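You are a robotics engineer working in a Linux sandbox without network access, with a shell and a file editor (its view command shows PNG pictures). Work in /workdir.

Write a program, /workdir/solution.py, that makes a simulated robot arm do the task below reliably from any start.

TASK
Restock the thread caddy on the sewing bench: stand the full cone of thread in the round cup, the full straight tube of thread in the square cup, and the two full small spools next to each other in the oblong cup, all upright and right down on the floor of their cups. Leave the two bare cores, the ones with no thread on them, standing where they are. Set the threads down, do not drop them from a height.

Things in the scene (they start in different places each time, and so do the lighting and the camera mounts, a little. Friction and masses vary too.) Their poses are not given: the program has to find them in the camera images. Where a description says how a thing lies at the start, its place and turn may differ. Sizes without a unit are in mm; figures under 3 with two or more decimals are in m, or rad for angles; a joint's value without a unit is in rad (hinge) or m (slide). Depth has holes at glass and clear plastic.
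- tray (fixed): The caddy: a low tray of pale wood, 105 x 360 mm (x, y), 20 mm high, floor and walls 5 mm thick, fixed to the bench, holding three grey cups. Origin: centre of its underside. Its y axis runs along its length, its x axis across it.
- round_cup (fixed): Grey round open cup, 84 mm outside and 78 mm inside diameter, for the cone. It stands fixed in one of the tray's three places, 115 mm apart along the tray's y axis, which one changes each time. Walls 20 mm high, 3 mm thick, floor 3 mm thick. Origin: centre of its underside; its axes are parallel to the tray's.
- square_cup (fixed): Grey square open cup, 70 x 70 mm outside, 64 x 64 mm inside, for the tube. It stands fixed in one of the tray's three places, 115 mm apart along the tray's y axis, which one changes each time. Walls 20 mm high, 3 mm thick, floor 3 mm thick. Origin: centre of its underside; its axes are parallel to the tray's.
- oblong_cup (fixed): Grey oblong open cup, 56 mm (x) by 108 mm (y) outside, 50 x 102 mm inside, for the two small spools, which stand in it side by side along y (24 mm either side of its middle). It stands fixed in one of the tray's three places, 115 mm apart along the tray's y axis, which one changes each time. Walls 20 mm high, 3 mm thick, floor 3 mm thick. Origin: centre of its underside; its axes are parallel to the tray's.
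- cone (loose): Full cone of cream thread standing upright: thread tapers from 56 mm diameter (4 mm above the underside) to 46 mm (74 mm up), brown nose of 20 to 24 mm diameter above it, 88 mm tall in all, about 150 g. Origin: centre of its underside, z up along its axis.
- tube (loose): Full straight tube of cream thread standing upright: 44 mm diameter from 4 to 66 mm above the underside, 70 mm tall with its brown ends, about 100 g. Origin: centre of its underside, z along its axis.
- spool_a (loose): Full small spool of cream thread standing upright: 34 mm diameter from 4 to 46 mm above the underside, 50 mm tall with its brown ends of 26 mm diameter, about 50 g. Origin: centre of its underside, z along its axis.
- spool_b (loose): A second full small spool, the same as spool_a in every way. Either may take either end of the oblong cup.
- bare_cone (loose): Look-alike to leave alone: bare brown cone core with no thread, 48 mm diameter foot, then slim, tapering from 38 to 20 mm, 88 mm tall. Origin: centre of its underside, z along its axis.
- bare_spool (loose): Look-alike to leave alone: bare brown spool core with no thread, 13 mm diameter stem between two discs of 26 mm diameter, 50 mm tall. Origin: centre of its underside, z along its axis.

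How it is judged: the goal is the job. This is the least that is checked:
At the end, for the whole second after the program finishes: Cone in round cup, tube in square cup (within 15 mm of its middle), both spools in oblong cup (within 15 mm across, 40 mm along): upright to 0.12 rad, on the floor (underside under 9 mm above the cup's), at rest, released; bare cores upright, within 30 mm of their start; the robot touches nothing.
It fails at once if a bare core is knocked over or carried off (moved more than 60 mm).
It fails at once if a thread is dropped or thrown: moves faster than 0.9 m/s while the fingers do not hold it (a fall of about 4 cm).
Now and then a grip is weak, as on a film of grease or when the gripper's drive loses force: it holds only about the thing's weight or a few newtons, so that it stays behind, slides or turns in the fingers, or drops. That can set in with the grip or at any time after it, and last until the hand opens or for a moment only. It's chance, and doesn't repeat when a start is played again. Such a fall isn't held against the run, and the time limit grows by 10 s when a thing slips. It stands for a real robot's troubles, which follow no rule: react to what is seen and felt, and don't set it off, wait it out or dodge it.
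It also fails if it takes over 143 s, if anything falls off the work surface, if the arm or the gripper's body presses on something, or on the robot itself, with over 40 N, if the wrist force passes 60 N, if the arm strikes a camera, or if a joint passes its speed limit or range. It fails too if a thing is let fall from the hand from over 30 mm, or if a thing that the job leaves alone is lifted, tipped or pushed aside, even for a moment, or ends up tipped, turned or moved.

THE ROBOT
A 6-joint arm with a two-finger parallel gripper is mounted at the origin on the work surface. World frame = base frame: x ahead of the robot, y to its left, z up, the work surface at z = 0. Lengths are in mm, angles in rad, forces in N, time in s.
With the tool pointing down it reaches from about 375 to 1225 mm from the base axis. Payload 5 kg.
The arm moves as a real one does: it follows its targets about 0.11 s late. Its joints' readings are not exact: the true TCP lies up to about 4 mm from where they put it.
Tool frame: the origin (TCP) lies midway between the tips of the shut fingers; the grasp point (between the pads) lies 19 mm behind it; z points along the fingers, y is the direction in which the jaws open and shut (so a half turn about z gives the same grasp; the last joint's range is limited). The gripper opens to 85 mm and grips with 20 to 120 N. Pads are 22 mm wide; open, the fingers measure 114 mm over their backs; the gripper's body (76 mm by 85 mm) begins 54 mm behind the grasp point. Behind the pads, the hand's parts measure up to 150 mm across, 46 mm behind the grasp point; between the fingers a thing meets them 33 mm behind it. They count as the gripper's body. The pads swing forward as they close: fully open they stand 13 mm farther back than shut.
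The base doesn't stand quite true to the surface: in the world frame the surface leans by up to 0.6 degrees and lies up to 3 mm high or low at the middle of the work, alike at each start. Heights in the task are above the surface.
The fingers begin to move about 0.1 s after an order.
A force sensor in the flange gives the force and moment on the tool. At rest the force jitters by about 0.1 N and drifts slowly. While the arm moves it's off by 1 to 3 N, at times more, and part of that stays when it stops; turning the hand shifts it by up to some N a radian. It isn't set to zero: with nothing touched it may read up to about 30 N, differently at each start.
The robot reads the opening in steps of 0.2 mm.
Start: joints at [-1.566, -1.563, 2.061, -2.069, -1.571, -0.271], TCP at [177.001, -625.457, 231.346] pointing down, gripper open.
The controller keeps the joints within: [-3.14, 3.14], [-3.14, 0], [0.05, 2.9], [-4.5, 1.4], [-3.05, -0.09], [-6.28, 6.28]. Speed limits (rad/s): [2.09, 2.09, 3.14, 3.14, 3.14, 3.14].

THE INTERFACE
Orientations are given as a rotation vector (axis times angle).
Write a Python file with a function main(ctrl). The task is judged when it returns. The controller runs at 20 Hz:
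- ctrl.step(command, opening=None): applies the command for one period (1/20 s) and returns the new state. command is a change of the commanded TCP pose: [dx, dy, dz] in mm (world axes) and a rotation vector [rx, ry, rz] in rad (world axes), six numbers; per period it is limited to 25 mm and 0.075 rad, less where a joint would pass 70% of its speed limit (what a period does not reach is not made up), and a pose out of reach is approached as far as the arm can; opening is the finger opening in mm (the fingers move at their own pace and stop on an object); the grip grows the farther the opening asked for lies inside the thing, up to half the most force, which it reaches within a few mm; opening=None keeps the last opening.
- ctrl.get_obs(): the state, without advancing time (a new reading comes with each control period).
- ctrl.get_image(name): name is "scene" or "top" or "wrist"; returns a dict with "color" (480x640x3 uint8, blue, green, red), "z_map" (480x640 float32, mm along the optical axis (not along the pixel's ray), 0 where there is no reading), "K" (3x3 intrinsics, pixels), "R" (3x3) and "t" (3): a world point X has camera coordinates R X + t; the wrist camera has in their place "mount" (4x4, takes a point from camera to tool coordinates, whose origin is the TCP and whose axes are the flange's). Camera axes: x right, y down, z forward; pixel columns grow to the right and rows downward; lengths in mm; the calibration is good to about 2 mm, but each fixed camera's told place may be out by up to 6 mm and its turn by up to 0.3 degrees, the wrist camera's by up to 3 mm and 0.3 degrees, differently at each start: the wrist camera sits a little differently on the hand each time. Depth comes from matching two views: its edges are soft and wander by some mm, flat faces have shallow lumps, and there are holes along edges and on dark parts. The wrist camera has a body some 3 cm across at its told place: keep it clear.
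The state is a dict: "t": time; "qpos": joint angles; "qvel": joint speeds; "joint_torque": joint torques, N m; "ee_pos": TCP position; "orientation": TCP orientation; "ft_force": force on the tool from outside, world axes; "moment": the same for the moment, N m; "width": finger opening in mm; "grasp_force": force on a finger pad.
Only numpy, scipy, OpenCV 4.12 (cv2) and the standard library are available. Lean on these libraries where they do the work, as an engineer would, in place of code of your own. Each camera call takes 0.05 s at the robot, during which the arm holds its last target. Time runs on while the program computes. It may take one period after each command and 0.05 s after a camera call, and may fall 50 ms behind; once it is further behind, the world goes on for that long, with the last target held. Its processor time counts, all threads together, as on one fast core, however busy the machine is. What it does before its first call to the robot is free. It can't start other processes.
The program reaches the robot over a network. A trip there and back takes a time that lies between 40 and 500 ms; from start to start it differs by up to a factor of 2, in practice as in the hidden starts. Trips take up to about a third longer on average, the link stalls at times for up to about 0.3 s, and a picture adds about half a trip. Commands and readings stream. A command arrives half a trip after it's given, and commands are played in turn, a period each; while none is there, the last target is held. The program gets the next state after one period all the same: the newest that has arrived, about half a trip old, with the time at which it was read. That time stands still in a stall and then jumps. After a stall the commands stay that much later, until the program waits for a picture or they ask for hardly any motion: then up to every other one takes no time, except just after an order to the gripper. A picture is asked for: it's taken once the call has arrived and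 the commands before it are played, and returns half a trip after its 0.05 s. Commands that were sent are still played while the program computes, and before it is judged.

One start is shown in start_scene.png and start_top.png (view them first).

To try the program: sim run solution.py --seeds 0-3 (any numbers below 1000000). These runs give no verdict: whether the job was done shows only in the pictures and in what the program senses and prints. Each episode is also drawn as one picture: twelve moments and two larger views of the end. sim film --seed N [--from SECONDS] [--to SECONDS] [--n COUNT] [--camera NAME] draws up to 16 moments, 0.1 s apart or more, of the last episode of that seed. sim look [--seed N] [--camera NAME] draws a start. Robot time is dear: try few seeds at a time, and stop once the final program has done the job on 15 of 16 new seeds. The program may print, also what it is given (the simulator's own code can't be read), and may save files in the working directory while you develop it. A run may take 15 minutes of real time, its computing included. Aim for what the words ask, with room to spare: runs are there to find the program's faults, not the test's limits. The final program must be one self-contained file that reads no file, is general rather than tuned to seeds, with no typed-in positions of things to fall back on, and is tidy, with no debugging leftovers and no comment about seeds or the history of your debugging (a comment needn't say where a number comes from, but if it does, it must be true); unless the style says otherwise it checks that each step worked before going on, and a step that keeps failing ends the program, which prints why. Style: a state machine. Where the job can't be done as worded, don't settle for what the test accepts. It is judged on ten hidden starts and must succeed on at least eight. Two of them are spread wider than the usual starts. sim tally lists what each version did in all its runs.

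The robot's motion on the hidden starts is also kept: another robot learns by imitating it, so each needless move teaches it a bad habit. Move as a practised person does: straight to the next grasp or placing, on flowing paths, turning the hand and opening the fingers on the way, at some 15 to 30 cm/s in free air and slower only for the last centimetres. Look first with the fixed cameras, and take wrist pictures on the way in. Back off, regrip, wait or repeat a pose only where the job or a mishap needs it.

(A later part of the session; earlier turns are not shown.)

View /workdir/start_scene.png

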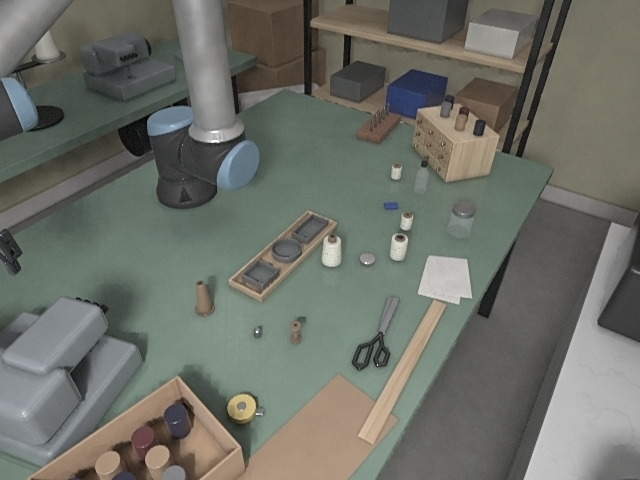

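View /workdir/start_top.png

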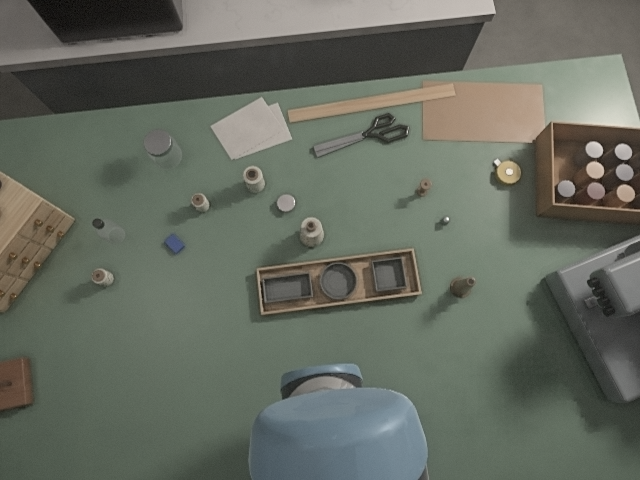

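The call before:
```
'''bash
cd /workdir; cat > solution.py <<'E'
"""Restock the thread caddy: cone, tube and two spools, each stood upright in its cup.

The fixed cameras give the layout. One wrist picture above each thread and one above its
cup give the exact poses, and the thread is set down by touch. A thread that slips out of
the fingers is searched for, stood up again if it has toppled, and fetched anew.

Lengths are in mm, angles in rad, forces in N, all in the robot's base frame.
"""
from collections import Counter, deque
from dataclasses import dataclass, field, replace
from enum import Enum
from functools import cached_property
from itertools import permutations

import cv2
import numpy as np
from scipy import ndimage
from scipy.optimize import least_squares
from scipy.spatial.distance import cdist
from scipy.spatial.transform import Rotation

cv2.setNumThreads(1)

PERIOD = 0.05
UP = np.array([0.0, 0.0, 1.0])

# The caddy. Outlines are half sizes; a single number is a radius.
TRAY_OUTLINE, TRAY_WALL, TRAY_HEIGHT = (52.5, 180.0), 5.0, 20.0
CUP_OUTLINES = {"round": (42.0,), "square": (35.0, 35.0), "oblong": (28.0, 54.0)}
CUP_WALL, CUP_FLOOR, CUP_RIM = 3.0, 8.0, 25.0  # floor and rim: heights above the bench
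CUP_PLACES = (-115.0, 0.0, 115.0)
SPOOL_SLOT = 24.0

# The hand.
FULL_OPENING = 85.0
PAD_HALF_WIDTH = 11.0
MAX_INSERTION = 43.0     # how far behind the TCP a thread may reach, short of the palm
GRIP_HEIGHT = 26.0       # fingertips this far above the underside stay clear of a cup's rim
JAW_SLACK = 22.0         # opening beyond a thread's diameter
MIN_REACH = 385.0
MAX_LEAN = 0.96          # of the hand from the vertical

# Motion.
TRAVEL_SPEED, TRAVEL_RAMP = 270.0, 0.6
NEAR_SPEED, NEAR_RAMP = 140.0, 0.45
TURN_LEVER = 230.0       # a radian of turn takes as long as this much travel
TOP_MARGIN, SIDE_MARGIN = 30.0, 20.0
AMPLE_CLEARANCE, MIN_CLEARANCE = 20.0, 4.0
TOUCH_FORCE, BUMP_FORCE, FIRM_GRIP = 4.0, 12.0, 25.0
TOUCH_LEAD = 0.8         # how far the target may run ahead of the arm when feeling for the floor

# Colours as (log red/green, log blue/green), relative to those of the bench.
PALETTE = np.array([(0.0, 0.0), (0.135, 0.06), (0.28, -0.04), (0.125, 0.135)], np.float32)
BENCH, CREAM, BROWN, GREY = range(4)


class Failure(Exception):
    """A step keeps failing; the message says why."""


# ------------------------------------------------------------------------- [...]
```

View /workdir/m.png

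```text
0 [0.08 0.29 0.13 0.05] Caddy(origin=array([455.25,   4.64,   0.  ]), yaw=np.float64(-0.19891034996098517), places={'square': -115.0, 'round': 0.0, 'oblong': 115.0}) [('cone', array([632.,  36.], dtype=float32)), ('tube', array([ 569., -715.], dtype=float32)), ('spool', array([ 661., -126.], dtype=float32)), ('spool', array([554., 279.], dtype=float32))] 4375 465
1 [0.05 0.26 0.16 0.04] Caddy(origin=array([580.19,  -2.76,   0.  ]), yaw=np.float64(0.17733425349369114), places={'round': -115.0, 'oblong': 0.0, 'square': 115.0}) [('cone', array([391., 252.], dtype=float32)), ('tube', array([ 508., -206.], dtype=float32)), ('spool', array([566., 266.], dtype=float32)), ('spool', array([675.,  28.], dtype=float32))] 5300 401
2 [0.04 0.26 0.21 0.04] Caddy(origin=array([465.7 ,  91.42,   0.  ]), yaw=np.float64(-0.1645293647213341), places={'oblong': -115.0, 'round': 0.0, 'square': 115.0}) [('cone', array([783., 292.], dtype=float32)), ('tube', array([ 603., -146.], dtype=float32)), ('spool', array([374., 240.], dtype=float32)), ('spool', array([557., -93.], dtype=float32))] 5050 477
3 [0.06 0.25 0.2  0.04] Caddy(origin=array([563.75,  -2.52,   0.  ]), yaw=np.float64(0.03594684155917919), places={'oblong': -115.0, 'square': 0.0, 'round': 115.0}) [('cone', array([ 568., -315.], dtype=float32)), ('tube', array([683., 118.], dtype=float32)), ('spool', array([ 353., -367.], dtype=float32)), ('spool', array([529., 337.], dtype=float32))] 5122 396
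4 [0.03 0.23 0.19 0.02] Caddy(origin=array([482.84,  50.62,   0.  ]), yaw=np.float64(-0.17330107554079519), places={'round': -115.0, 'oblong': 0.0, 'square': 115.0}) [('cone', array([631.,  34.], dtype=float32)), ('tube', array([ 622., -304.], dtype=float32)), ('spool', array([483., 302.], dtype=float32)), ('spool', array([ 449., -238.], dtype=float32))] 5380 418
5 [0.03 0.2  0.18 0.03] Caddy(origin=array([518.78,  24.88,   0.  ]), yaw=np.float64(-0.09111333785917668), places={'square': -115.0, 'round': 0.0, 'oblong': 115.0}) [('cone', array([557., 310.], dtype=float32)), ('tube', array([ 560., -260.], dtype=float32)), ('spool', array([552., 446.], dtype=float32)), ('spool', array([639., 119.], dtype=float32))] 4864 411
6 [0.03 0.2  0.16 0.03] Caddy(origin=array([418.55,  48.43,   0.  ]), yaw=np.float64(-0.04626831472282062), places={'oblong': -115.0, 'round': 0.0, 'square': 115.0}) [('cone', array([554.,   7.], dtype=float32)), ('tube', array([690., -28.], dtype=float32)), ('spool', array([563., 234.], dtype=float32)), ('spool', array([ 418., -314.], dtype=float32))] 4698 452
7 [0.04 0.2  0.16 0.03] Caddy(origin=array([483.42,  12.88,   0.  ]), yaw=np.float64(-0.10566827086577936), places={'oblong': -115.0, 'square': 0.0, 'round': 115.0}) [('cone', array([773., 290.], dtype=float32)), ('tube', array([ 574., -654.], dtype=float32)), ('spool', array([695.,  18.], dtype=float32)), ('spool', array([ 479., -336.], dtype=float32))] 4592 419
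```

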